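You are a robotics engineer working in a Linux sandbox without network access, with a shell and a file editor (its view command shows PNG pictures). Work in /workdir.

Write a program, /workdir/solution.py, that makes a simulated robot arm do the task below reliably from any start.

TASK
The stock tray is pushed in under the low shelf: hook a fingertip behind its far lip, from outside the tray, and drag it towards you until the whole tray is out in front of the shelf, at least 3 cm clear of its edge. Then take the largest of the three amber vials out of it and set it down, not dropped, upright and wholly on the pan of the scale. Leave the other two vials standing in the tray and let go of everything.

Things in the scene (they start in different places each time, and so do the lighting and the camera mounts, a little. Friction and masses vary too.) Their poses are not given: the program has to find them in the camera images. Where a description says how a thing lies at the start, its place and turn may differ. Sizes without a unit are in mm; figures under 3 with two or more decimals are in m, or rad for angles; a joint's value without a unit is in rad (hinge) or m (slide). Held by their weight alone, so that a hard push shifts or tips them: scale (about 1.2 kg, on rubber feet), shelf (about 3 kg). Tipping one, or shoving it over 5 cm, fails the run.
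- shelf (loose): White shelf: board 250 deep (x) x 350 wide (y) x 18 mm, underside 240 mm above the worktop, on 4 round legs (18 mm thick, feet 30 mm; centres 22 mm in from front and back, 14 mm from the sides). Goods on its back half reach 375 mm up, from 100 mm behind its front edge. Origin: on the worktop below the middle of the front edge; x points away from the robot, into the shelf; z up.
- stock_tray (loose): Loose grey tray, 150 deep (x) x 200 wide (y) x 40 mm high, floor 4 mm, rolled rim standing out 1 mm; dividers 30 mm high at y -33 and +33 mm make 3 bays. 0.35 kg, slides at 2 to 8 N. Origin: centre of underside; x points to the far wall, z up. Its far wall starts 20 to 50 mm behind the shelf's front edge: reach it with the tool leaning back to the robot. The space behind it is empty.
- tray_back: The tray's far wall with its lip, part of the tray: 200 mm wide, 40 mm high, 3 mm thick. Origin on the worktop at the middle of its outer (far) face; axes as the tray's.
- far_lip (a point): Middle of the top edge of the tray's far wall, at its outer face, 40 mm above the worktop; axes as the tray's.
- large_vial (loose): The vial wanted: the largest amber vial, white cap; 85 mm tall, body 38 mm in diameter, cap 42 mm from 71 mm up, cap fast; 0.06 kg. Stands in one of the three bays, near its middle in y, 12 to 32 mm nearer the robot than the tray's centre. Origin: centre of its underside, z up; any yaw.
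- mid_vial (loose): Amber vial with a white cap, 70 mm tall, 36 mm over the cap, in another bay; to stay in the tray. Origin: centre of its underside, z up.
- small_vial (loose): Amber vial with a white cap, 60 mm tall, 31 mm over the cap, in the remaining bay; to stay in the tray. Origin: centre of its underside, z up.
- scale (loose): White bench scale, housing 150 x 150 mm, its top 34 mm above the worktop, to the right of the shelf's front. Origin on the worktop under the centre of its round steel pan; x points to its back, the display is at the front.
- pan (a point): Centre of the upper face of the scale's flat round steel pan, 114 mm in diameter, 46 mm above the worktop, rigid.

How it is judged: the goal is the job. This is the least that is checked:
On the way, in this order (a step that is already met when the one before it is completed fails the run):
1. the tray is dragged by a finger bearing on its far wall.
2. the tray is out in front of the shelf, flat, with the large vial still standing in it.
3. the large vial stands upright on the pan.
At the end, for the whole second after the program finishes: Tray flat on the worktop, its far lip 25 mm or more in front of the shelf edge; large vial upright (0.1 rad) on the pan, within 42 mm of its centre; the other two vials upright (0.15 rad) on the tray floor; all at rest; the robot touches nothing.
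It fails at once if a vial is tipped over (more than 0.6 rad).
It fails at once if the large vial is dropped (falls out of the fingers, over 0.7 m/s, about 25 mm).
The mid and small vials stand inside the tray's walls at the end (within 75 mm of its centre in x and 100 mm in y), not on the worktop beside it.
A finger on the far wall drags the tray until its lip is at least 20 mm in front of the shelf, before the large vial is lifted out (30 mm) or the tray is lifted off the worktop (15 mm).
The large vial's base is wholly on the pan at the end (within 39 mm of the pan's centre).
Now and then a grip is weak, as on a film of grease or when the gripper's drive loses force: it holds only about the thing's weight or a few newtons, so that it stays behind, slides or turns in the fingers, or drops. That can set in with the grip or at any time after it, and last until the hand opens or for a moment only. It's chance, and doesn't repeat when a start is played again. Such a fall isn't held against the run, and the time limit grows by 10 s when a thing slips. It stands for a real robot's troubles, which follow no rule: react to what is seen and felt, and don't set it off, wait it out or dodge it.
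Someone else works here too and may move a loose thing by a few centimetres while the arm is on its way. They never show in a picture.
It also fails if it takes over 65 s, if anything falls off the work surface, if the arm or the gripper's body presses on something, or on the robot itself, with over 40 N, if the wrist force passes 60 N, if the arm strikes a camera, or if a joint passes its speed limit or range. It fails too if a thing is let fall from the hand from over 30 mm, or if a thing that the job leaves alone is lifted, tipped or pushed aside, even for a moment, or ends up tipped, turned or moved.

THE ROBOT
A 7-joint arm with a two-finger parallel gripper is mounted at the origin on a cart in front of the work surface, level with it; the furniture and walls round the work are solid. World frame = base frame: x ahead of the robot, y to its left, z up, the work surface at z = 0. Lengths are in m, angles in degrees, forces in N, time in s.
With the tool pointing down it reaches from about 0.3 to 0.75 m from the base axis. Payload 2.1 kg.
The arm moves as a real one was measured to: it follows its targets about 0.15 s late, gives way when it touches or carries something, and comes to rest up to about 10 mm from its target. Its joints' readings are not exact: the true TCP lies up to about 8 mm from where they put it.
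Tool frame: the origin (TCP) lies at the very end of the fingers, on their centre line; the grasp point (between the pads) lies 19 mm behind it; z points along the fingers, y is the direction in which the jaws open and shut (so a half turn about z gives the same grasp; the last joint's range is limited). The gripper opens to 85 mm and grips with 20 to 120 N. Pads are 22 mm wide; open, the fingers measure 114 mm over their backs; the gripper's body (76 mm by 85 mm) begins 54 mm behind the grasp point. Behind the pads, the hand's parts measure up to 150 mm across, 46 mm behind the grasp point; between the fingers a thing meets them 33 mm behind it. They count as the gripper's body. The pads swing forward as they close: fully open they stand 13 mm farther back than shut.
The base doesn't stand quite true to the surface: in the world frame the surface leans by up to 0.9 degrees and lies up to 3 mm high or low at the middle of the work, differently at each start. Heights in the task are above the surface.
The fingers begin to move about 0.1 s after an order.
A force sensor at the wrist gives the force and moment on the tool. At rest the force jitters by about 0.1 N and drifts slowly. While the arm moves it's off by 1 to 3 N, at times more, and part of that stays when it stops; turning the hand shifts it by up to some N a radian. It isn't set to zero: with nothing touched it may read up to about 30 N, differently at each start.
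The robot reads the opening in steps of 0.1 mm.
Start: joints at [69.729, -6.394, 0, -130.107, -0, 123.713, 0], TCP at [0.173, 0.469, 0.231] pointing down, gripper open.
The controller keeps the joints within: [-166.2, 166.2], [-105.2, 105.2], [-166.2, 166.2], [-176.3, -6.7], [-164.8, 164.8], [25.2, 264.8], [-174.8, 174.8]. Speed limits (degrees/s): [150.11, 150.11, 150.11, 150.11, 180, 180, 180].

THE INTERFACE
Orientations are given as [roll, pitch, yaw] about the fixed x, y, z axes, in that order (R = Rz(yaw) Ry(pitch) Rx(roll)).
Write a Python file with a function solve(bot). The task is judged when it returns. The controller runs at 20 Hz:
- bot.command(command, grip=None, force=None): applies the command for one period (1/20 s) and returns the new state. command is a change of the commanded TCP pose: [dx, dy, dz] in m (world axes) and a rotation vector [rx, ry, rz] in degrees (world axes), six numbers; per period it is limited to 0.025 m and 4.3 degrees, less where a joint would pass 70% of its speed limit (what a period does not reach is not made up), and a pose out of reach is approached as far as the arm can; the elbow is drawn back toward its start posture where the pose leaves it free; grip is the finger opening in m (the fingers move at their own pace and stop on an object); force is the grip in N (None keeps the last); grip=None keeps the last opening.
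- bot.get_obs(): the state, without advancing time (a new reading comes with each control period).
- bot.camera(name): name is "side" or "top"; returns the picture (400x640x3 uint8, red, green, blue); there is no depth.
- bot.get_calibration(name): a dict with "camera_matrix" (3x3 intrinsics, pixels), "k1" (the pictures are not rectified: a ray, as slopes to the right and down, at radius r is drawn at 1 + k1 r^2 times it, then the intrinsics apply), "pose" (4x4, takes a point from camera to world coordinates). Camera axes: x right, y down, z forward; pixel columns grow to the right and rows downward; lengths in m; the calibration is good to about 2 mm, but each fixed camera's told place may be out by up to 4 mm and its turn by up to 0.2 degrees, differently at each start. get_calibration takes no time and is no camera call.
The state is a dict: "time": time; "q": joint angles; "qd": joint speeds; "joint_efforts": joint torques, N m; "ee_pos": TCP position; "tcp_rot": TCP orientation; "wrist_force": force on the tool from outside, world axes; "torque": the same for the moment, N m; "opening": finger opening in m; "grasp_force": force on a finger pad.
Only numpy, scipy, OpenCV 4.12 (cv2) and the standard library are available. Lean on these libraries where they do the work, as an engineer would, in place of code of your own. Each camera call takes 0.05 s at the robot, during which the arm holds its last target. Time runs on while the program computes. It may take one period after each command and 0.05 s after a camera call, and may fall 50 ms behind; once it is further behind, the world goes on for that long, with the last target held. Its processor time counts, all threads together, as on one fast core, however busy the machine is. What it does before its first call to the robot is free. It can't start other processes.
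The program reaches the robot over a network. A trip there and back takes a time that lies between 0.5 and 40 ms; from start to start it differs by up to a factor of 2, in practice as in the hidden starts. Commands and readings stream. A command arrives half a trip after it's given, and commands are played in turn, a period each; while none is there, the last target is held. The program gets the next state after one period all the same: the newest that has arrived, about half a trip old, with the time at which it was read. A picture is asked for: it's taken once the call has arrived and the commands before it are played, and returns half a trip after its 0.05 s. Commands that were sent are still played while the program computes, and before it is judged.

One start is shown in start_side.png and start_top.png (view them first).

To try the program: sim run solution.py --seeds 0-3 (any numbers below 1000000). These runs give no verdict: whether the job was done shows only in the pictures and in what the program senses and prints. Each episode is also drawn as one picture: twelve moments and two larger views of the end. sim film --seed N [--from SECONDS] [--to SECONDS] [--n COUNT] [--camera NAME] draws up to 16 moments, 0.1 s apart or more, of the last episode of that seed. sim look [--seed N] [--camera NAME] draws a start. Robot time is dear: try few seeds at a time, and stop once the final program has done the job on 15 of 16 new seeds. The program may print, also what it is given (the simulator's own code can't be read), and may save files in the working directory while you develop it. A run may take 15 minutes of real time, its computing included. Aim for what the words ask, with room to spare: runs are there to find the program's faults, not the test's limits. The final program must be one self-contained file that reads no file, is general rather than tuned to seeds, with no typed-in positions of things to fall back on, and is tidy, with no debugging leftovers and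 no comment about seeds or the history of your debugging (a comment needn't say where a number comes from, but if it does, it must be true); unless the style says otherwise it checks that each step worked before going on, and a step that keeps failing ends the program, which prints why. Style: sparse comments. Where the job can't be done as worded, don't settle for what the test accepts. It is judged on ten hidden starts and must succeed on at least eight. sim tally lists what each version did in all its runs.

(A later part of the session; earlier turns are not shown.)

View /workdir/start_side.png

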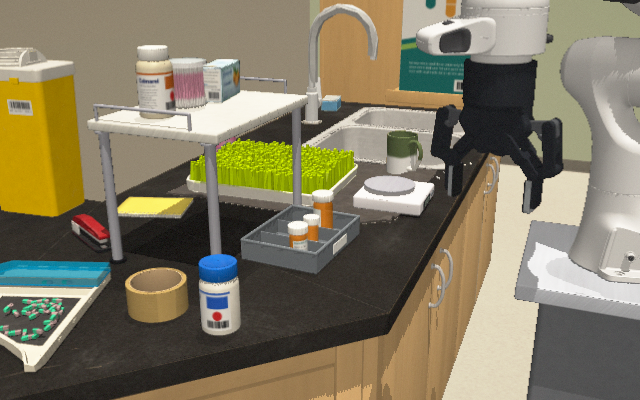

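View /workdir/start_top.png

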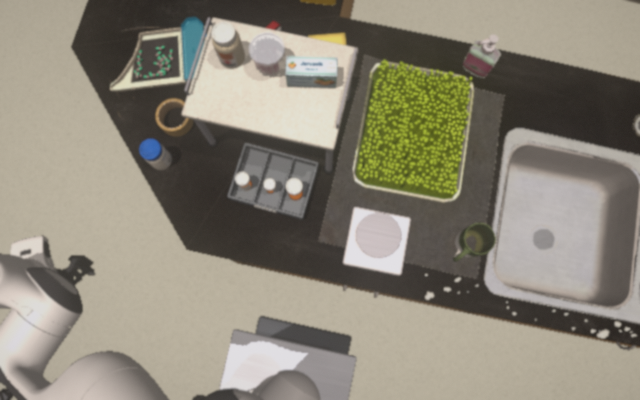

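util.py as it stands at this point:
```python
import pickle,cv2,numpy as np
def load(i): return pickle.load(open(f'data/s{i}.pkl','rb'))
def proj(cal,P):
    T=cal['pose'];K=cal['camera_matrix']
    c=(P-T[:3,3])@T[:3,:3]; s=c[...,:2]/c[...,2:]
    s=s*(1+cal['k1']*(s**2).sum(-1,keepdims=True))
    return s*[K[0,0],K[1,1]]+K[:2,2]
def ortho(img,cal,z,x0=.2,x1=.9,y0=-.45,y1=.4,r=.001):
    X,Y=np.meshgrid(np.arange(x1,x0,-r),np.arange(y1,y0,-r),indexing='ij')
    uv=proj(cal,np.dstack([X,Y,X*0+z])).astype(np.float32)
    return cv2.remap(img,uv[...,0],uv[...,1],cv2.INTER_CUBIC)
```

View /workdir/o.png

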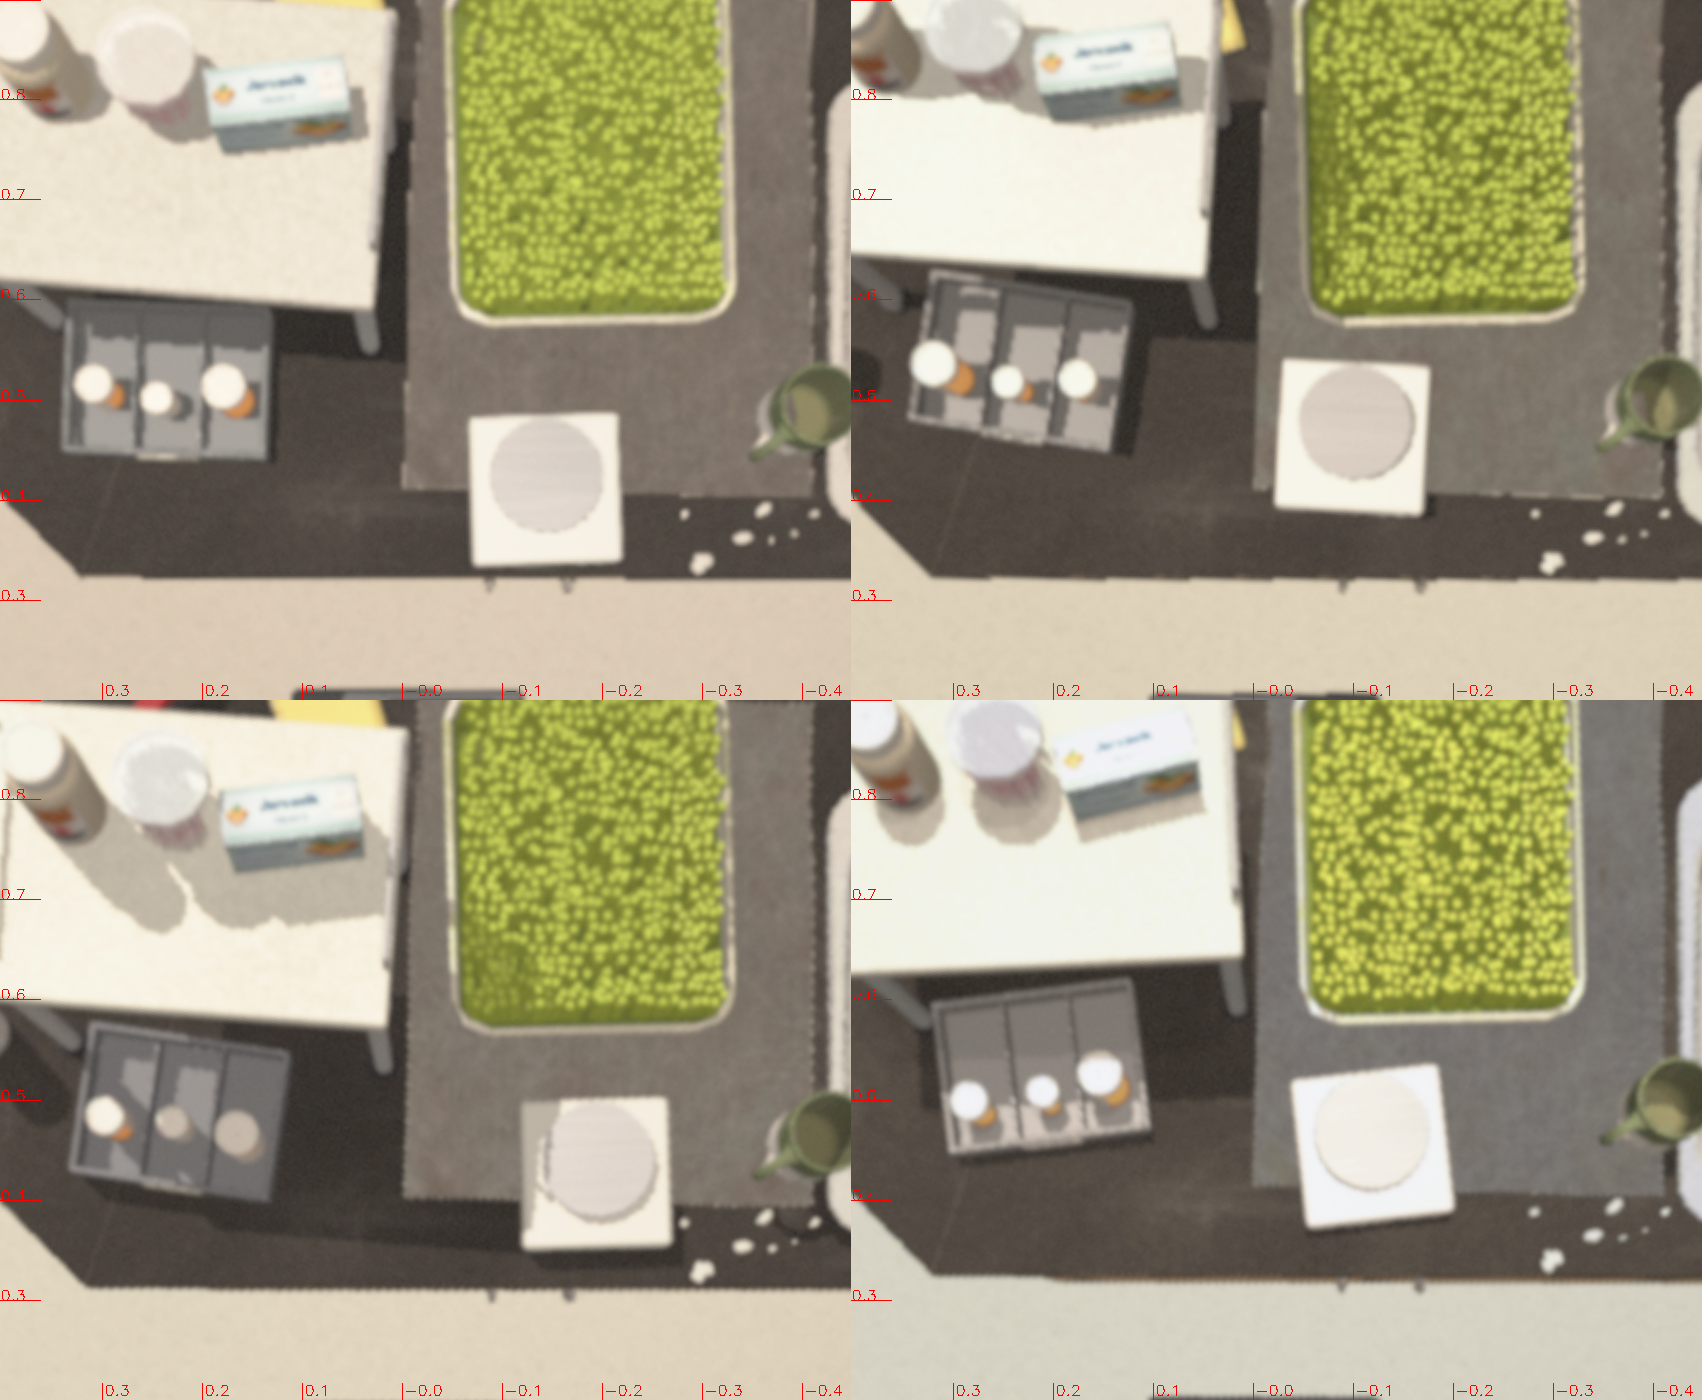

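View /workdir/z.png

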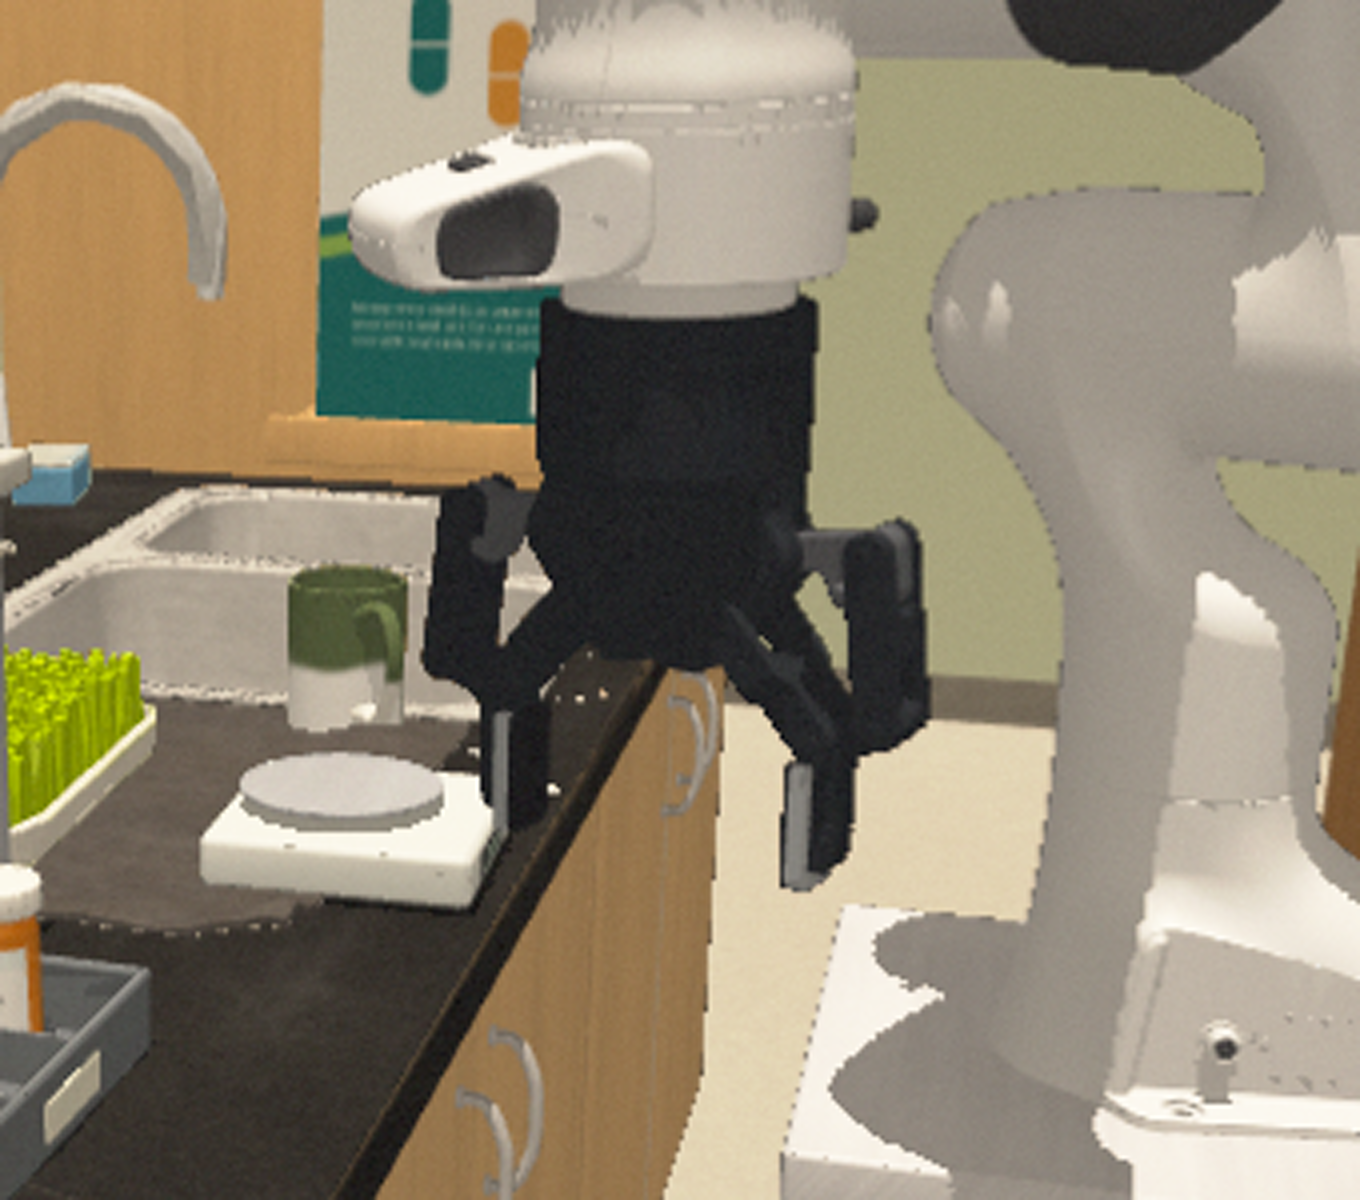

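```bash
cd /workdir; cat > kin.py <<'E'
import numpy as np
from scipy.spatial.transform import Rotation as Ro
DH=[(0,.333,0),(0,0,-90),(0,.316,90),(.0825,0,90),(-.0825,.384,-90),(0,0,90),(.088,0,90)]
L=.107+.163
def fk(q,all=False):
    T=np.eye(4);Ts=[]
    for (a,d,al),t in zip(DH,q):
        al=np.radians(al);ca,sa,c,s=np.cos(al),np.sin(al),np.cos(t),np.sin(t)
        T=T@np.array([[c,-s,0,a],[s*ca,c*ca,-sa,-d*sa],[s*sa,c*sa,ca,d*ca],[0,0,0,1]]);Ts.append(T)
    E=T.copy();E[:3,3]+=E[:3,2]*L
    return (E,Ts) if all else E
q0=np.radians([69.729,-6.394,0,-130.107,0,123.713,0])
def ik(p,R,q):
    q=q.copy()
    for _ in range(300):
        E,Ts=fk(q,True)
        J=np.array([np.r_[np.cross(T[:3,2],E[:3,3]-T[:3,3]),T[:3,2]] for T in Ts]).T
        e=np.r_[p-E[:3,3],Ro.from_matrix(R@E[:3,:3].T).as_rotvec()]
        e*=min(1,.05/ (np.linalg.norm(e)+1e-9))
        Jp=np.linalg.pinv(J);q+=Jp@e+.05*(np.eye(7)-Jp@J)@(q0-q)
    return q
def rot(head,lean,spin): return (Ro.from_euler('z',head,True)*Ro.from_euler('y',-lean,True)*Ro.from_euler('xyz',[180,0,spin],True)).as_matrix()
if __name__=='__main__':
    np.set_printoptions(precision=3,suppress=True)
    print(fk(q0))
    for x in(.62,.5):
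      for y in (.12,.2,.3):
        for h in (-10,0,10):
            q=ik(np.array([.4,.3,.2]),rot(0,20,120),q0)
            q=ik(np.array([x,y,.015]),rot(h,33,180),q);print(x,y,h,np.degrees(q).round())
E
python kin.py
```

```text
[[ 0.346  0.938  0.     0.173]
 [ 0.938 -0.346 -0.     0.469]
 [ 0.     0.    -1.     0.242]
 [ 0.     0.     0.     1.   ]]
0.62 0.12 -10 [  52.   44.  -48. -124.  -62.  196.  -84.]
0.62 0.12 0 [  49.   45.  -47. -125.  -56.  204. -100.]
0.62 0.12 10 [  42.   44.  -43. -124.  -58.  209. -111.]
0.62 0.2 -10 [  40.   37.  -26. -117.  -77.  178.  -71.]
0.62 0.2 0 [  52.   44.  -43. -119.  -66.  195.  -84.]
0.62 0.2 10 [  49.   45.  -42. -120.  -61.  203. -100.]
0.62 0.3 -10 [  42.   39.  -17. -111.  -61.  168.  -81.]
0.62 0.3 0 [  40.   39.  -19. -112.  -69.  176.  -83.]
0.62 0.3 10 [  39.   40.  -21. -110.  -76.  184.  -86.]
0.5 0.12 -10 [  24.   21.  -12. -135. -127.  169.  -31.]
0.5 0.12 0 [  12.   21.   -1. -134. -144.  170.  -27.]
0.5 0.12 10 [  -3.   22.   13. -133. -158.  172.  -26.]
0.5 0.2 -10 [  39.   24.  -18. -133. -107.  169.  -41.]
0.5 0.2 0 [  28.   23.   -9. -132. -125.  170.  -36.]
0.5 0.2 10 [  15.   24.    3. -130. -141.  172.  -33.]
0.5 0.3 -10 [  52.   28.  -20. -128.  -82.  166.  -55.]
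0.5 0.3 0 [  47.   28.  -17. -126.  -99.  171.  -50.]
0.5 0.3 10 [  36.   28.   -8. -124. -117.  173.  -45.]
```

```bash
cd /workdir; sed -i 's/L=.107+.163/L=.107+.174/' kin.py; cat > exp1.py <<'E'
import numpy as np, pickle
from scipy.spatial.transform import Rotation as Ro
def rot(head,lean,spin): return Ro.from_euler('z',head,True)*Ro.from_euler('y',-lean,True)*Ro.from_euler('xyz',[180,0,spin],True)
def solve(bot):
    log=[];pics=[]
    o=bot.get_obs()
    S=dict(p=o['ee_pos'].copy(),a=np.array([0,0,69.729]))
    def step(p,a,grip=None):
        d=np.r_[p-S['p'],(rot(*a)*rot(*S['a']).inv()).as_rotvec(degrees=True)]
        o=bot.command(d,grip);S['p']=p;S['a']=a;log.append((p,a,o))
    def go(p,a,T,grip=None,hold=12):
        p0,a0=S['p'],S['a'];n=int(T*20)
        for i in range(1,n+1):
            s=.5-.5*np.cos(np.pi*i/n);step(p0+s*(np.array(p)-p0),a0+s*(np.array(a)-a0),grip)
        for i in range(hold): step(S['p'],S['a'])
        snap()
    def snap():
        o=bot.get_obs();pics.append((bot.camera('top'),bot.camera('side'),o));print(o['time'],S['p'],(1000*(o['ee_pos']-S['p'])).round(1),o['q'].round(),o['tcp_rot'].round(1),o['wrist_force'].round(1))
    snap()
    go([.42,.3,.33],[10,15,150],2,hold=0)
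    go([.58,.2,.32],[10,33,175],1.5)
    go([.45,.2,.3],[0,33,180],1.2,.05)
    go([.48,.2,.14],[0,33,180],1.2,hold=30)
    go([.48,.2,.14],[20,35,160],1.2)
    go([.42,.2,.15],[0,0,90],2,.085)
    go([.43,-.13,.12],[0,0,90],2)
    pickle.dump((log,pics,bot.get_calibration('top'),bot.get_calibration('side')),open('/workdir/exp1.pkl','wb'))
E
sim run exp1.py --seeds 0
```

```text
seed 0: ran (18.37 s)
  peaks (forces smoothed over 0.04 s; joint_speed as a share of its limit): {'wrist_N': 0.85, 'joint_speed': 0.71}
  printed:
    0.0 [0.17309602 0.46869734 0.23125094] [0. 0. 0.] [  70.   -6.    0. -130.    0.  124.    0.] [180.    0.   69.7] [  3.8   7.3 -12.3]
    2.1667 [0.42 0.3  0.33] [-9.8  2.7 -6.1] [  59.  -18.  -18. -131.  -15.  124. -107.] [172.7  10.7 154.3] [  1.2   5.6 -12.9]
    4.45 [0.58 0.2  0.32] [-5.6 -2.4 -1.6] [  38.  -11.  -18. -134.  -20.  153. -149.] [ 177.1   31.6 -176.7] [  1.6   4.8 -13.7]
    6.4333 [0.45 0.2  0.3 ] [ 2.1  4.4 -3.8] [  25.  -28.    2. -153.  -27.  151. -132.] [ 179.5   32.3 -179.4] [  1.5   4.9 -13.4]
    9.3167 [0.48 0.2  0.14] [-1.7 -4.4 -1.8] [   4.   -3.   15. -149.  -76.  169.  -88.] [-178.8   32.6 -179.8] [  1.4   4.7 -13.4]
    11.3 [0.48 0.2  0.14] [-0.2 -3.5 -0.4] [   4.    1.    8. -142. -120.  183.  -47.] [167.7  33.4 176. ] [  1.5   4.8 -13.6]
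    14.0917 [0.42 0.2  0.15] [9.2 0.9 0.7] [  20.   -5.    7. -143.   -6.  140.  -69.] [176.2   3.3  99.9] [  2.6   7.3 -12.3]
    16.875 [ 0.43 -0.13  0.12] [1.2 5.3 2.1] [  -2.   -6.  -14. -149.   -6.  146. -109.] [178.3   3.1  98.4] [  2.7   7.4 -12.4]
seed 0 drawn, picture: /workdir/pics/film_15_0.png
1 run
```

View /workdir/pics/film_15_0.png

```bash
cd /workdir; cat > a1.py <<'E'
import pickle,cv2,numpy as np
from util import *
log,pics,ct,cs=pickle.load(open('exp1.pkl','rb'))
rows=[]
for t,s,o in pics[2:]:
    r=[]
    for im,c in((t,ct),(s,cs)):
        u=proj(c,o['ee_pos']); 
        M=np.array([[3,0,225-3*u[0]],[0,3,260-3*u[1]]])
        z=cv2.warpAffine(im,M,(450,420),flags=cv2.INTER_CUBIC); z=(255*(z/255.)**.7).astype(np.uint8);cv2.circle(z,(225,260),3,(255,0,0),-1);r.append(z)
    rows.append(np.hstack(r))
cv2.imwrite('o.png',np.vstack([np.hstack(rows[i:i+2]) for i in(0,2,4)])[...,::-1])
np.set_printoptions(precision=1,suppress=True,linewidth=200)
for p,a,o in log[::3]: print(round(o['time'],2),1000*p,1000*(o['ee_pos']-p),a,o['q'],o['wrist_force'])
E
python a1.py
```

View /workdir/o.png

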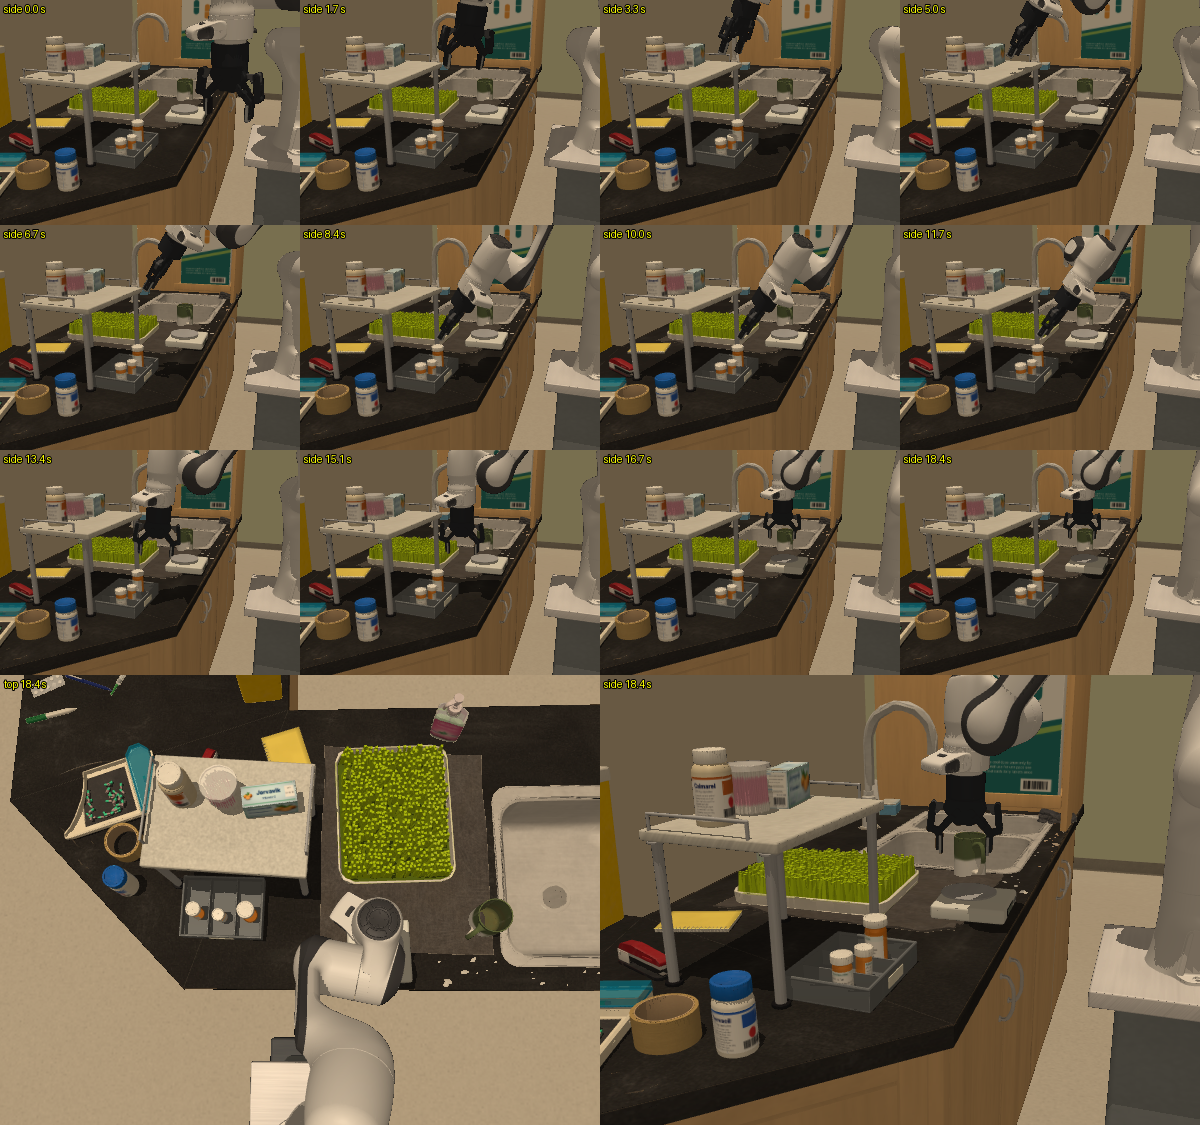

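```text
0.22 [173.5 468.4 231.4] [-0.4  0.3 -0.2] [ 0.   0.  69.9] [  69.7   -6.4    0.  -130.2   -0.   123.7    0. ] [  3.8   7.4 -12.3]
0.37 [179.1 464.6 233.7] [-6.   4.1 -2.4] [ 0.2  0.4 71.7] [  69.7   -6.4    0.  -130.2   -0.   123.7   -0. ] [  3.7   7.3 -12.4]
0.52 [191.3 456.3 238.5] [-16.4  11.8  -7.3] [ 0.7  1.1 75.6] [  69.7   -6.4   -0.2 -130.2    0.   123.7   -0.9] [  3.1   7.7 -12.6]
0.67 [209.3 444.  245.7] [-23.3  20.1 -13.1] [ 1.5  2.2 81.5] [  69.4   -6.6   -1.1 -130.2   -0.4  123.7   -4.8] [  2.9   8.1 -12.4]
0.82 [232.  428.4 254.8] [-26.3  27.6 -15.7] [ 2.4  3.6 88.9] [  68.6   -7.5   -2.4 -130.3   -1.6  123.7  -11.4] [  2.    7.8 -12. ]
0.97 [258.4 410.4 265.4] [-29.5  31.  -16.6] [ 3.5  5.2 97.5] [  67.6   -9.1   -4.  -130.8   -3.2  123.3  -20.3] [  1.9   7.  -13.2]
1.12 [286.9 391.  276.8] [-31.8  32.2 -16.8] [  4.6   6.9 106.7] [  66.6  -11.1   -6.  -131.5   -5.2  122.9  -31. ] [  2.    8.1 -12.3]
1.27 [315.9 371.2 288.3] [-32.2  31.9 -16.6] [  5.8   8.7 116.1] [  65.4  -13.1   -8.2 -132.    -7.3  122.8  -43.1] [  1.9   7.5 -12.4]
1.42 [343.8 352.1 299.5] [-31.   30.  -15.9] [  6.9  10.4 125.2] [  64.2  -14.7  -10.5 -132.2   -9.5  122.8  -55.9] [  1.6   7.  -13.4]
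1.57 [369.1 334.8 309.6] [-29.1  25.7 -15.1] [  7.9  11.9 133.5] [  63.   -16.1  -12.7 -132.2  -11.4  122.8  -68.7] [  1.3   6.9 -12.3]
1.72 [390.4 320.2 318.2] [-27.1  19.3 -14.3] [  8.8  13.2 140.4] [  61.8  -17.3  -14.8 -132.2  -13.   122.8  -80.8] [  2.1   7.5 -12.7]
1.87 [406.5 309.2 324.6] [-23.4  12.8 -11.9] [  9.5  14.2 145.6] [  60.7  -18.1  -16.4 -131.8  -14.1  122.8  -91.6] [  2.    5.7 -12.4]
2.02 [416.6 302.3 328.6] [-17.2   7.6  -8.9] [  9.9  14.8 148.9] [  59.6  -18.4  -17.4 -131.2  -14.7  123.1 -100.4] [  1.6   5.5 -12.4]
2.17 [420. 300. 330.] [-9.8  2.7 -6.1] [ 10.  15. 150.] [  58.6  -18.4  -17.8 -130.8  -14.9  123.5 -106.7] [  1.2   5.6 -12.9]
2.5 [423.9 297.6 329.8] [-8.3  1.7 -3.8] [ 10.   15.4 150.6] [  57.8  -18.4  -17.7 -130.7  -14.9  123.9 -111.1] [  1.    5.7 -12.9]
2.65 [435.3 290.5 329. ] [-18.    8.2  -2.2] [ 10.   16.7 152.4] [  57.3  -18.4  -17.3 -130.7  -14.9  124.1 -111.8] [  0.9   6.1 -12.8]
2.8 [453.  279.4 327.9] [-26.5  13.    0.6] [ 10.   18.7 155.2] [  55.9  -18.4  -17.2 -130.9  -15.1  125.2 -114. ] [  1.4   6.  -13.2]
2.95 [475.3 265.5 326.5] [-33.1  15.3   1.6] [ 10.   21.2 158.6] [  53.8  -18.3  -17.2 -131.6  -15.9  127.6 -117.5] [  1.5   5.8 -12.2]
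3.1 [500. 250. 325.] [-37.5  16.9   1.7] [ 10.   24.  162.5] [  51.4  -18.   -17.4 -132.5  -17.1  131.2 -121.9] [  1.6   6.5 -12.4]
3.25 [524.7 234.5 323.5] [-37.9  16.3   1.1] [ 10.   26.8 166.4] [  49.1  -17.2  -18.3 -133.2  -18.4  135.5 -127.1] [  1.3   5.1 -12.7]
3.4 [547.  220.6 322.1] [-35.2  14.    0.3] [ 10.   29.3 169.8] [  47.   -16.   -19.4 -133.7  -19.5  140.1 -132.7] [  0.9   4.5 -12.6]
3.55 [564.7 209.5 321. ] [-30.   10.7  -0.5] [ 10.   31.3 172.6] [  45.1  -14.5  -20.3 -133.9  -20.2  144.6 -138. ] [  1.9   4.1 -14. ]
3.7 [576.1 202.4 320.2] [-22.5   6.5  -1.5] [ 10.   32.6 174.4] [  43.4  -13.   -20.9 -133.9  -20.3  148.6 -142.7] [  1.6   4.2 -13.1]
3.85 [580. 200. 320.] [-13.3   1.4  -2.9] [ 10.  33. 175.] [  42.   -11.8  -21.  -133.9  -20.3  151.5 -146.1] [  2.2   4.5 -13.3]
4.0 [580. 200. 320.] [-6.6 -2.6 -3.7] [ 10.  33. 175.] [  41.1  -11.1  -21.  -133.9  -20.3  153.1 -148. ] [  1.4   4.7 -13.6]
4.15 [580. 200. 320.] [-5.7 -2.2 -3. ] [ 10.  33. 175.] [  40.3  -11.   -20.2 -133.9  -20.3  153.4 -148.6] [  1.5   4.6 -13.3]
4.3 [580. 200. 320.] [-5.9 -1.6 -2.2] [ 10.  33. 175.] [  39.3  -11.   -19.1 -133.9  -20.3  153.4 -148.7] [  1.6   4.8 -13.4]
4.45 [580. 200. 320.] [-5.6 -2.4 -1.6] [ 10.  33. 175.] [  38.1  -11.   -18.  -133.9  -20.3  153.4 -148.8] [  1.6   4.8 -13.7]
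4.78 [575.1 200.  319.2] [-0.2 -3.2 -0.9] [  9.6  33.  175.2] [  36.5  -10.9  -16.4 -133.9  -20.3  153.4 -148.9] [  1.6   4.7 -13.7]
4.93 [561.  200.  317.1] [13.  -2.6  0.4] [  8.5  33.  175.7] [  35.8  -10.9  -15.7 -134.1  -20.3  153.4 -148.9] [  2.1   4.8 -13. ]
5.08 [539.9 200.  313.8] [27.5  0.8 -2.2] [  6.9  33.  176.5] [  34.5  -11.1  -13.8 -134.9  -20.3  153.4 -148.5] [  2.4   4.4 -14.1]
5.23 [515. 200. 310.] [36.8  5.2 -3.8] [  5.   33.  177.5] [  32.9  -12.7  -11.2 -137.2  -21.8  153.4 -145.9] [  2.6   4.  -13.6]
5.38 [490.1 200.  306.2] [38.7  8.3 -2.3] [  3.1  33.  178.5] [  31.2  -15.9   -8.2 -140.9  -24.2  153.4 -141.9] [  1.7   5.  -13.5]
5.53 [469.  200.  302.9] [34.  10.7 -1.4] [  1.5  33.  179.3] [  29.6  -19.7   -5.  -144.9  -26.   153.4 -138.1] [  1.7   4.6 -12.8]
5.68 [454.9 200.  300.8] [23.9 11.1 -2.6] [  0.4  33.  179.8] [  28.3  -23.3   -2.3 -148.5  -26.9  152.6 -135.1] [  1.7   5.4 -12.7]
5.83 [450. 200. 300.] [11.  10.1 -3.8] [  0.  33. 180.] [  27.5  -26.1   -0.2 -151.   -27.1  151.7 -133.1] [  1.4   4.4 -13.6]
5.98 [450. 200. 300.] [ 2.3  8.1 -4.1] [  0.  33. 180.] [  26.8  -27.8    1.  -152.3  -27.1  151.3 -132.3] [  1.3   5.  -13.2]
6.13 [450. 200. 300.] [ 1.5  5.8 -3.8] [  0.  33. 180.] [  26.2  -28.2    1.5 -152.7  -27.1  151.3 -132.2] [  1.5   4.9 -13.5]
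6.28 [450. 200. 300.] [ 2.   4.7 -3.7] [  0.  33. 180.] [  25.8  -28.2    1.9 -152.7  -27.1  151.3 -132.2] [  1.4   4.8 -13.5]
6.43 [450. 200. 300.] [ 2.1  4.4 -3.8] [  0.  33. 180.] [  25.5  -28.2    2.2 -152.7  -27.1  151.3 -132.2] [  1.5   4.9 -13.4]
6.77 [451.1 200.  293.9] [1.3 3.8 2.4] [  0.  33. 180.] [  24.9  -28.2    2.7 -152.7  -27.1  151.3 -132.2] [  1.6   4.9 -13.4]
6.92 [454.4 200.  276.6] [-2.9  2.3 17.3] [  0.  33. 180.] [  24.6  -28.2    3.  -152.9  -27.1  151.3 -132.2] [  1.2   5.1 -12.3]
7.07 [459.3 200.  250.6] [-11.4  -2.   31.2] [  0.  33. 180.] [  23.5  -27.8    3.9 -153.9  -27.2  151.9 -131.7] [  1.    4.6 -12. ]
7.22 [465. 200. 220.] [-16.   -4.3  39.2] [  0.  33. 180.] [  21.1  -25.4    5.5 -155.3  -29.3  155.4 -129.5] [  0.9   5.3 -12.8]
7.37 [470.7 200.  189.4] [-16.5  -6.1  39.5] [  0.  33. 180.] [  16.8  -21.1    8.2 -156.2  -34.5  160.5 -124.9] [  1.9   4.8 -13. ]
7.52 [475.6 200.  163.4] [-16.6  -7.5  33. ] [  0.  33. 180.] [  10.5  -16.    12.5 -156.   -43.3  165.4 -117. ] [  1.6   4.7 -13.7]
7.67 [478.9 200.  146.1] [-15.8  -8.8  22.1] [  0.  33. 180.] [   3.8  -11.    17.2 -154.6  -56.   168.4 -105.9] [  0.7   4.8 -14.5]
7.82 [480. 200. 140.] [-11.3  -8.7   8.5] [  0.  33. 180.] [   0.    -6.6   19.6 -152.1  -67.9  169.1  -95.3] [  1.6   5.3 -14.1]
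7.97 [480. 200. 140.] [-5.9 -6.9 -2. ] [  0.  33. 180.] [  -0.7   -3.6   19.8 -150.1  -74.2  169.1  -89.6] [  1.6   4.6 -13.9]
8.12 [480. 200. 140.] [-2.8 -4.5 -3.3] [  0.  33. 180.] [  -0.8   -2.8   19.8 -149.3  -75.4  169.1  -88.3] [  1.7   4.9 -13.4]
8.27 [480. 200. 140.] [-1.9 -4.4 -2.5] [  0.  33. 180.] [  -0.7   -2.8   19.7 -149.3  -75.6  169.2  -88.2] [  1.4   4.8 -13.5]
8.42 [480. 200. 140.] [-1.6 -5.  -2.4] [  0.  33. 180.] [  -0.3   -2.8   19.2 -149.3  -75.6  169.2  -88.2] [  1.4   4.7 -13.3]
8.57 [480. 200. 140.] [-1.7 -4.9 -2.3] [  0.  33. 180.] [   0.5   -2.8   18.4 -149.3  -75.7  169.2  -88.2] [  1.5   4.8 -13.4]
8.72 [480. 200. 140.] [-1.7 -4.7 -2.2] [  0.  33. 180.] [   1.3   -2.8   17.6 -149.3  -75.7  169.2  -88.1] [  1.5   4.7 -13.3]
8.87 [480. 200. 140.] [-1.7 -4.6 -2.1] [  0.  33. 180.] [   2.1   -2.8   16.8 -149.3  -75.8  169.2  -88.1] [  1.4   4.8 -13.5]
9.02 [480. 200. 140.] [-1.7 -4.6 -2. ] [  0.  33. 180.] [   2.8   -2.8   16.1 -149.3  -75.8  169.2  -88.1] [  1.5   4.7 -13.3]
9.17 [480. 200. 140.] [-1.7 -4.5 -1.9] [  0.  33. 180.] [   3.5   -2.8   15.3 -149.3  -75.8  169.2  -88.1] [  1.4   4.7 -13.4]
9.32 [480. 200. 140.] [-1.7 -4.4 -1.8] [  0.  33. 180.] [   4.2   -2.8   14.7 -149.3  -75.9  169.2  -88.1] [  1.4   4.7 -13.4]
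9.65 [480. 200. 140.] [-1.8 -4.2 -1.7] [  0.8  33.1 179.2] [   5.2   -2.8   13.7 -149.3  -75.9  169.2  -88.1] [  1.5   4.6 -13.3]
9.8 [480. 200. 140.] [-1.7 -4.6 -1.7] [  2.9  33.3 177.1] [   5.5   -2.8   13.3 -149.3  -76.4  169.3  -87.7] [  1.5   4.9 -13.4]
9.95 [480. 200. 140.] [-1.6 -5.  -1.1] [  6.2  33.6 173.8] [   5.6   -2.8   12.4 -149.3  -78.4  170.4  -86.1] [  1.4   5.1 -13.4]
10.1 [480. 200. 140.] [-2.1 -6.  -0.3] [ 10.  34. 170.] [   5.6   -2.8   11.1 -149.2  -82.2  172.5  -83.1] [  1.8   5.  -13.4]
10.25 [480. 200. 140.] [-2.8 -6.4  0.7] [ 13.8  34.4 166.2] [   5.6   -2.6    9.6 -148.9  -87.7  175.   -78.4] [  1.    5.  -13.5]
10.4 [480. 200. 140.] [-3.  -6.2  1.2] [ 17.1  34.7 162.9] [   5.6   -2.     8.  -147.8  -94.9  177.8  -72.1] [  1.4   5.1 -13.4]
10.55 [480. 200. 140.] [-2.9 -5.8  1.3] [ 19.2  34.9 160.8] [   5.6   -1.     6.9 -146.1 -103.4  180.2  -63.9] [  1.7   4.8 -13.4]
10.7 [480. 200. 140.] [-2.6 -4.9  0.9] [ 20.  35. 160.] [   5.5   -0.     6.6 -144.  -112.3  182.1  -55. ] [  1.9   4.7 -13.2]
10.85 [480. 200. 140.] [-1.1 -4.9  0.6] [ 20.  35. 160.] [   5.4    0.8    6.6 -142.4 -118.3  183.1  -48.7] [  1.4   4.5 -13.7]
11.0 [480. 200. 140.] [-0.  -4.1  0. ] [ 20.  35. 160.] [   5.     1.2    7.  -141.8 -119.6  183.4  -47.2] [  1.8   4.9 -13.7]
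11.15 [480. 200. 140.] [-0.2 -3.4 -0.4] [ 20.  35. 160.] [   4.5    1.3    7.6 -141.7 -119.6  183.4  -47.1] [  1.5   5.  -13.7]
11.3 [480. 200. 140.] [-0.2 -3.5 -0.4] [ 20.  35. 160.] [   3.9    1.3    8.1 -141.7 -119.6  183.5  -47.1] [  1.5   4.8 -13.6]
11.64 [479.2 200.  140.1] [ 0.7 -3.6 -0.5] [ 19.7  34.5 159. ] [   3.1    1.3    8.9 -141.7 -119.6  183.5  -47.1] [  1.4   4.9 -13.4]
11.79 [476.7 200.  140.5] [ 4.2 -1.9  0.1] [ 18.9  33.1 156.2] [   3.1    1.3    8.9 -141.8 -117.8  183.5  -48.1] [  1.1   3.9 -13.6]
11.94 [472.8 200.  141.2] [ 9.2  5.6 -0.6] [ 17.6  30.8 151.6] [   3.1    1.3    8.8 -143.6 -104.6  183.5  -58.9] [  2.1   5.1 -13.3]
12.09 [467.6 200.  142.1] [14.   8.2 -5.8] [ 15.9  27.8 145.6] [   3.1    1.3    8.7 -146.8  -86.1  183.5  -74.3] [  1.9   5.5 -13.8]
12.24 [461.5 200.  143.1] [20.7  8.9 -7. ] [ 13.8  24.2 138.4] [   4.1    0.4    8.7 -150.   -67.3  183.5  -88.5] [  1.8   5.3 -13.7]
12.39 [454.7 200.  144.2] [26.5 10.9 -5.4] [ 11.6  20.2 130.5] [   8.    -1.2    7.9 -152.7  -48.3  181.7  -99.4] [  1.    5.8 -13.9]
12.54 [447.6 200.  145.4] [27.2  9.3 -5.6] [  9.2  16.1 122.3] [  13.2   -3.2    6.7 -153.6  -32.4  176.  -103.5] [  2.    6.8 -12.8]
12.69 [440.7 200.  146.5] [22.7  7.  -5.1] [  6.9  12.1 114.2] [  16.3   -5.2    6.6 -153.2  -22.5  169.1 -102. ] [  0.9   5.9 -13.1]
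12.84 [434.3 200.  147.6] [20.9  3.5 -3.5] [  4.8   8.4 106.7] [  17.9   -6.4    6.6 -151.7  -16.8  162.2  -96.5] [  0.9   6.6 -12.5]
12.99 [428.8 200.  148.5] [20.2  1.6 -2.6] [  2.9   5.1 100.3] [  18.8   -6.5    6.6 -149.5  -13.1  155.8  -89.8] [  2.1   6.1 -12.7]
13.14 [424.4 200.  149.3] [17.8  0.6 -0.8] [ 1.5  2.6 95.2] [  19.2   -6.5    6.9 -147.4  -10.2  150.2  -83.1] [  2.5   6.4 -12.4]
13.29 [421.5 200.  149.8] [14.8 -0.5  1.5] [ 0.5  0.9 91.7] [  19.4   -6.5    6.9 -145.7   -8.1  145.7  -77.5] [  2.6   7.1 -12.9]
13.44 [420.1 200.  150. ] [12.  -0.9  2.5] [ 0.   0.1 90.1] [  19.5   -6.2    6.9 -144.4   -6.7  142.7  -73.2] [  2.3   7.7 -11.9]
13.59 [420. 200. 150.] [10.1 -0.4  1.9] [ 0.  0. 90.] [  19.6   -5.7    6.9 -143.4   -5.9  141.   -70.5] [  2.9   7.2 -12.7]
13.74 [420. 200. 150.] [9.7 0.3 1. ] [ 0.  0. 90.] [  19.7   -5.3    6.9 -143.    -5.7  140.5  -69.5] [  2.7   7.3 -12.4]
13.89 [420. 200. 150.] [9.3 0.8 0.7] [ 0.  0. 90.] [  19.7   -5.2    6.9 -143.    -5.7  140.4  -69.1] [  2.7   7.3 -12.4]
14.04 [420. 200. 150.] [9.2 0.9 0.7] [ 0.  0. 90.] [  19.9   -5.2    6.8 -143.    -5.7  140.4  -69. ] [  2.6   7.4 -12.3]
14.38 [420.1 198.  149.8] [9.1 3.  0.9] [ 0.  0. 90.] [  20.4   -5.2    6.3 -143.    -5.7  140.4  -69. ] [  2.6   7.2 -12.3]
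14.53 [420.4 187.4 148.9] [ 9.  12.8  1.8] [ 0.  0. 90.] [  20.4   -5.2    6.1 -143.    -5.7  140.3  -69. ] [  2.5   7.8 -12.1]
14.68 [421.  168.5 147.1] [10.  25.5  3. ] [ 0.  0. 90.] [  20.4   -5.2    5.4 -143.    -5.7  140.2  -69. ] [  2.6   8.  -12.2]
14.82 [421.8 142.2 144.7] [10.5 36.8  1.5] [ 0.  0. 90.] [  20.4   -5.2    3.6 -143.6   -5.7  140.2  -70.1] [  1.8   8.3 -12. ]
14.97 [422.7 109.9 141.8] [10.4 44.3 -1.2] [ 0.  0. 90.] [  19.6   -5.4    1.4 -144.5   -5.7  140.2  -72.6] [  2.2   8.4 -12.6]
15.12 [423.8  73.5 138.5] [ 9.5 48.1 -1.1] [ 0.  0. 90.] [  18.    -6.2   -0.9 -145.9   -5.7  140.2  -76.3] [  2.4   8.  -12.4]
15.28 [425.  35. 135.] [ 7.5 50.2  0.5] [ 0.  0. 90.] [  15.8   -7.4   -3.5 -147.5   -5.7  140.4  -80.7] [  2.9   7.6 -12.7]
15.43 [426.2  -3.5 131.5] [ 6.2 50.8  1.4] [ 0.  0. 90.] [  13.3   -8.2   -6.1 -148.9   -5.7  141.3  -85.5] [  3.5   7.6 -11.9]
15.57 [427.3 -39.9 128.2] [ 5.4 48.3  1.4] [ 0.  0. 90.] [  10.7   -8.4   -8.8 -149.8   -6.1  142.4  -90.4] [  2.5   6.4 -12.2]
15.72 [428.2 -72.2 125.3] [ 4.3 43.9  2.7] [ 0.  0. 90.] [   8.    -8.4  -11.3 -150.1   -6.2  143.3  -95.3] [  3.7   7.1 -12.1]
15.88 [429.  -98.5 122.9] [ 2.5 37.8  5.2] [ 0.  0. 90.] [   5.6   -8.3  -13.3 -150.2   -6.2  143.9  -99.8] [  3.3   7.  -12.5]
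16.02 [ 429.6 -117.4  121.1] [ 0.1 30.   5.7] [ 0.  0. 90.] [   3.5   -8.   -14.8 -150.2   -6.2  144.7 -103.6] [  2.7   6.3 -12.2]
16.18 [ 429.9 -128.   120.2] [-0.8 20.4  4.4] [ 0.  0. 90.] [   1.7   -7.2  -15.6 -149.8   -6.2  145.4 -106.5] [  2.4   6.8 -12.2]
16.32 [ 430. -130.  120.] [0.1 9.7 3.1] [ 0.  0. 90.] [   0.4   -6.4  -15.7 -149.1   -6.2  145.7 -108.2] [  3.    6.8 -12.3]
16.48 [ 430. -130.  120.] [0.7 4.9 2. ] [ 0.  0. 90.] [  -0.1   -5.9  -15.7 -148.8   -6.2  145.7 -108.9] [  2.7   7.1 -12.4]
16.62 [ 430. -130.  120.] [1.1 5.2 1.9] [ 0.  0. 90.] [  -0.5   -5.8  -15.3 -148.7   -6.2  145.7 -109. ] [  2.7   7.5 -12.5]
16.77 [ 430. -130.  120.] [1.3 5.6 2. ] [ 0.  0. 90.] [  -1.1   -5.8  -14.6 -148.7   -6.2  145.7 -109. ] [  2.6   7.5 -12.3]
```

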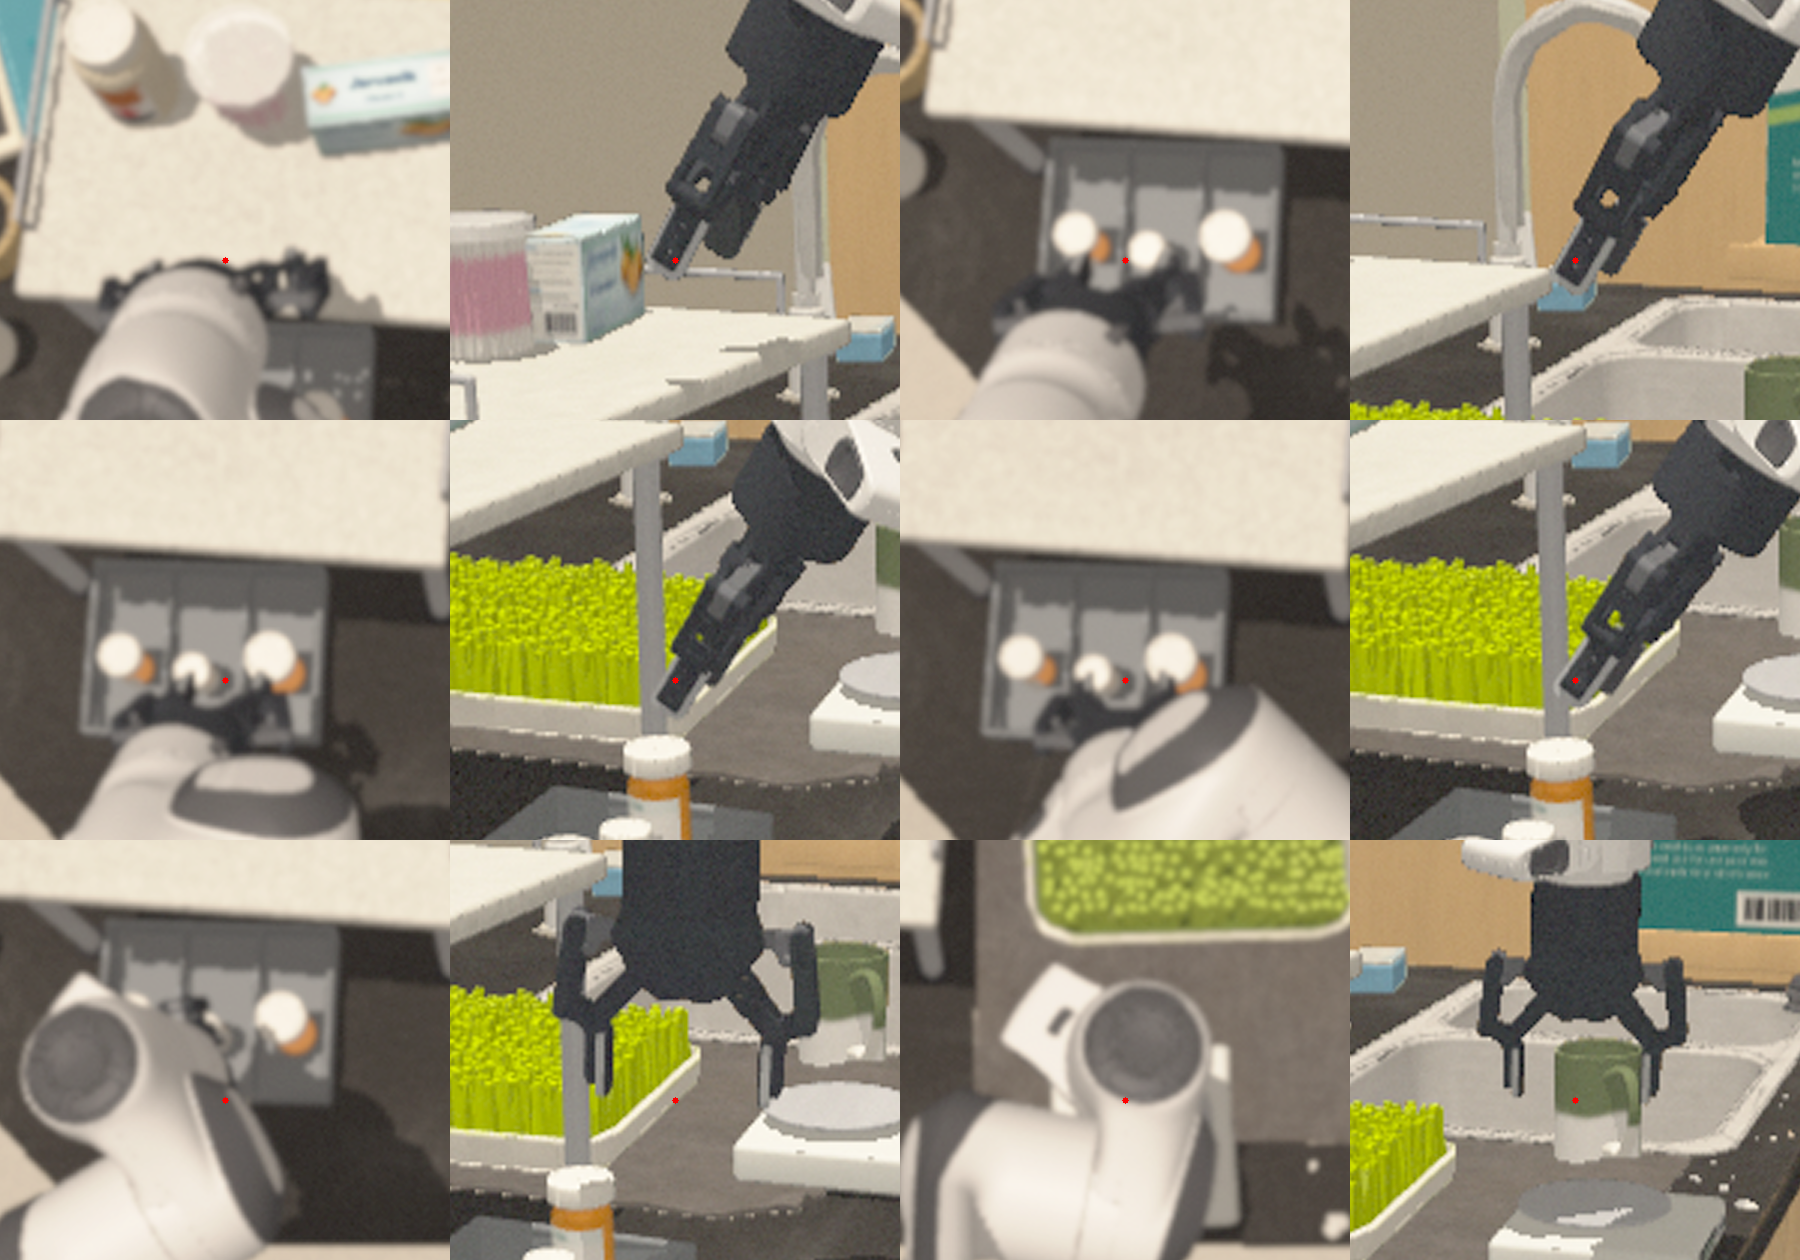

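```bash
cd /workdir; cat > fitik.py <<'E'
from kin import *
import pickle,itertools
log,pics,ct,cs=pickle.load(open('exp1.pkl','rb'))
VM=np.radians([150,150,150,150,180,180,180])*.7/20
LO=np.radians([-166.2,-105.2,-166.2,-176.3,-164.8,25.2,-174.8]);HI=np.radians([166.2,105.2,166.2,-6.7,164.8,264.8,174.8])
def jac(q):
    E,Ts=fk(q,True);return E,np.array([np.r_[np.cross(T[:3,2],E[:3,3]-T[:3,3]),T[:3,2]] for T in Ts]).T
def stepik(q,p,R,W,k,lim):
    qs=q.copy()
    for it in range(3):
        E,J=jac(q);e=np.r_[p-E[:3,3],Ro.from_matrix(R@E[:3,:3].T).as_rotvec()]
        Jp=np.linalg.pinv(J);q=q+Jp@e
        if it==0:
            n=k*(np.eye(7)-Jp@J)@(W*(q0-q));n*=min(1,lim/(abs(n).max()+1e-9));q=q+n
        q=np.clip(q,LO,HI)
    return q
if __name__=='__main__':
  Q=np.array([o['q'] for _,_,o in log]);PR=[(p,rot(*a)) for p,a,_ in log];res=[]
  for W in ([1]*7,[0,0,1,0,0,0,0],[0,0,1,0,1,0,0],[0,1,1,1,1,1,0],[0,1,1,1,0,0,0],[0,1,1,1,1,1,1],[0,0,1,0,.3,0,0]):
    for k in (.01,.03,.1,.3):
      for lim in (.0045,1):
        q=q0.copy();S=[]
        for p,R in PR: q=stepik(q,p,R,np.array(W),k,lim);S.append(np.degrees(q))
        S=np.array(S);res.append((np.sqrt(((S[:-4]-Q[4:])**2).mean(0))[:6].round(1).tolist(),W,k,lim))
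  for r in sorted(res,key=lambda r:sum(r[0]))[:10]:print(r)
E
python fitik.py
```

```text
([1.8, 1.4, 1.6, 1.4, 5.2, 2.5], [0, 1, 1, 1, 1, 1, 0], 0.03, 1)
([2.6, 1.4, 2.2, 1.4, 5.3, 2.6], [0, 0, 1, 0, 1, 0, 0], 0.03, 1)
([2.5, 1.4, 2.5, 1.4, 5.4, 2.6], [0, 0, 1, 0, 1, 0, 0], 0.3, 0.0045)
([2.7, 1.4, 2.7, 1.4, 5.3, 2.6], [0, 1, 1, 1, 1, 1, 0], 0.3, 0.0045)
([2.7, 1.4, 2.7, 1.4, 5.4, 2.6], [0, 0, 1, 0, 1, 0, 0], 0.1, 0.0045)
([3.0, 1.4, 3.0, 1.4, 5.4, 2.6], [0, 1, 1, 1, 1, 1, 0], 0.1, 0.0045)
([3.3, 1.4, 3.2, 1.4, 5.7, 2.5], [0, 0, 1, 0, 1, 0, 0], 0.03, 0.0045)
([4.0, 1.4, 4.1, 1.4, 5.1, 2.6], [0, 0, 1, 0, 0.3, 0, 0], 0.3, 0.0045)
([4.2, 1.4, 4.2, 1.4, 5.7, 2.5], [0, 1, 1, 1, 1, 1, 0], 0.03, 0.0045)
([4.7, 1.4, 4.7, 1.4, 5.2, 2.6], [0, 0, 1, 0, 0.3, 0, 0], 0.1, 0.0045)
```

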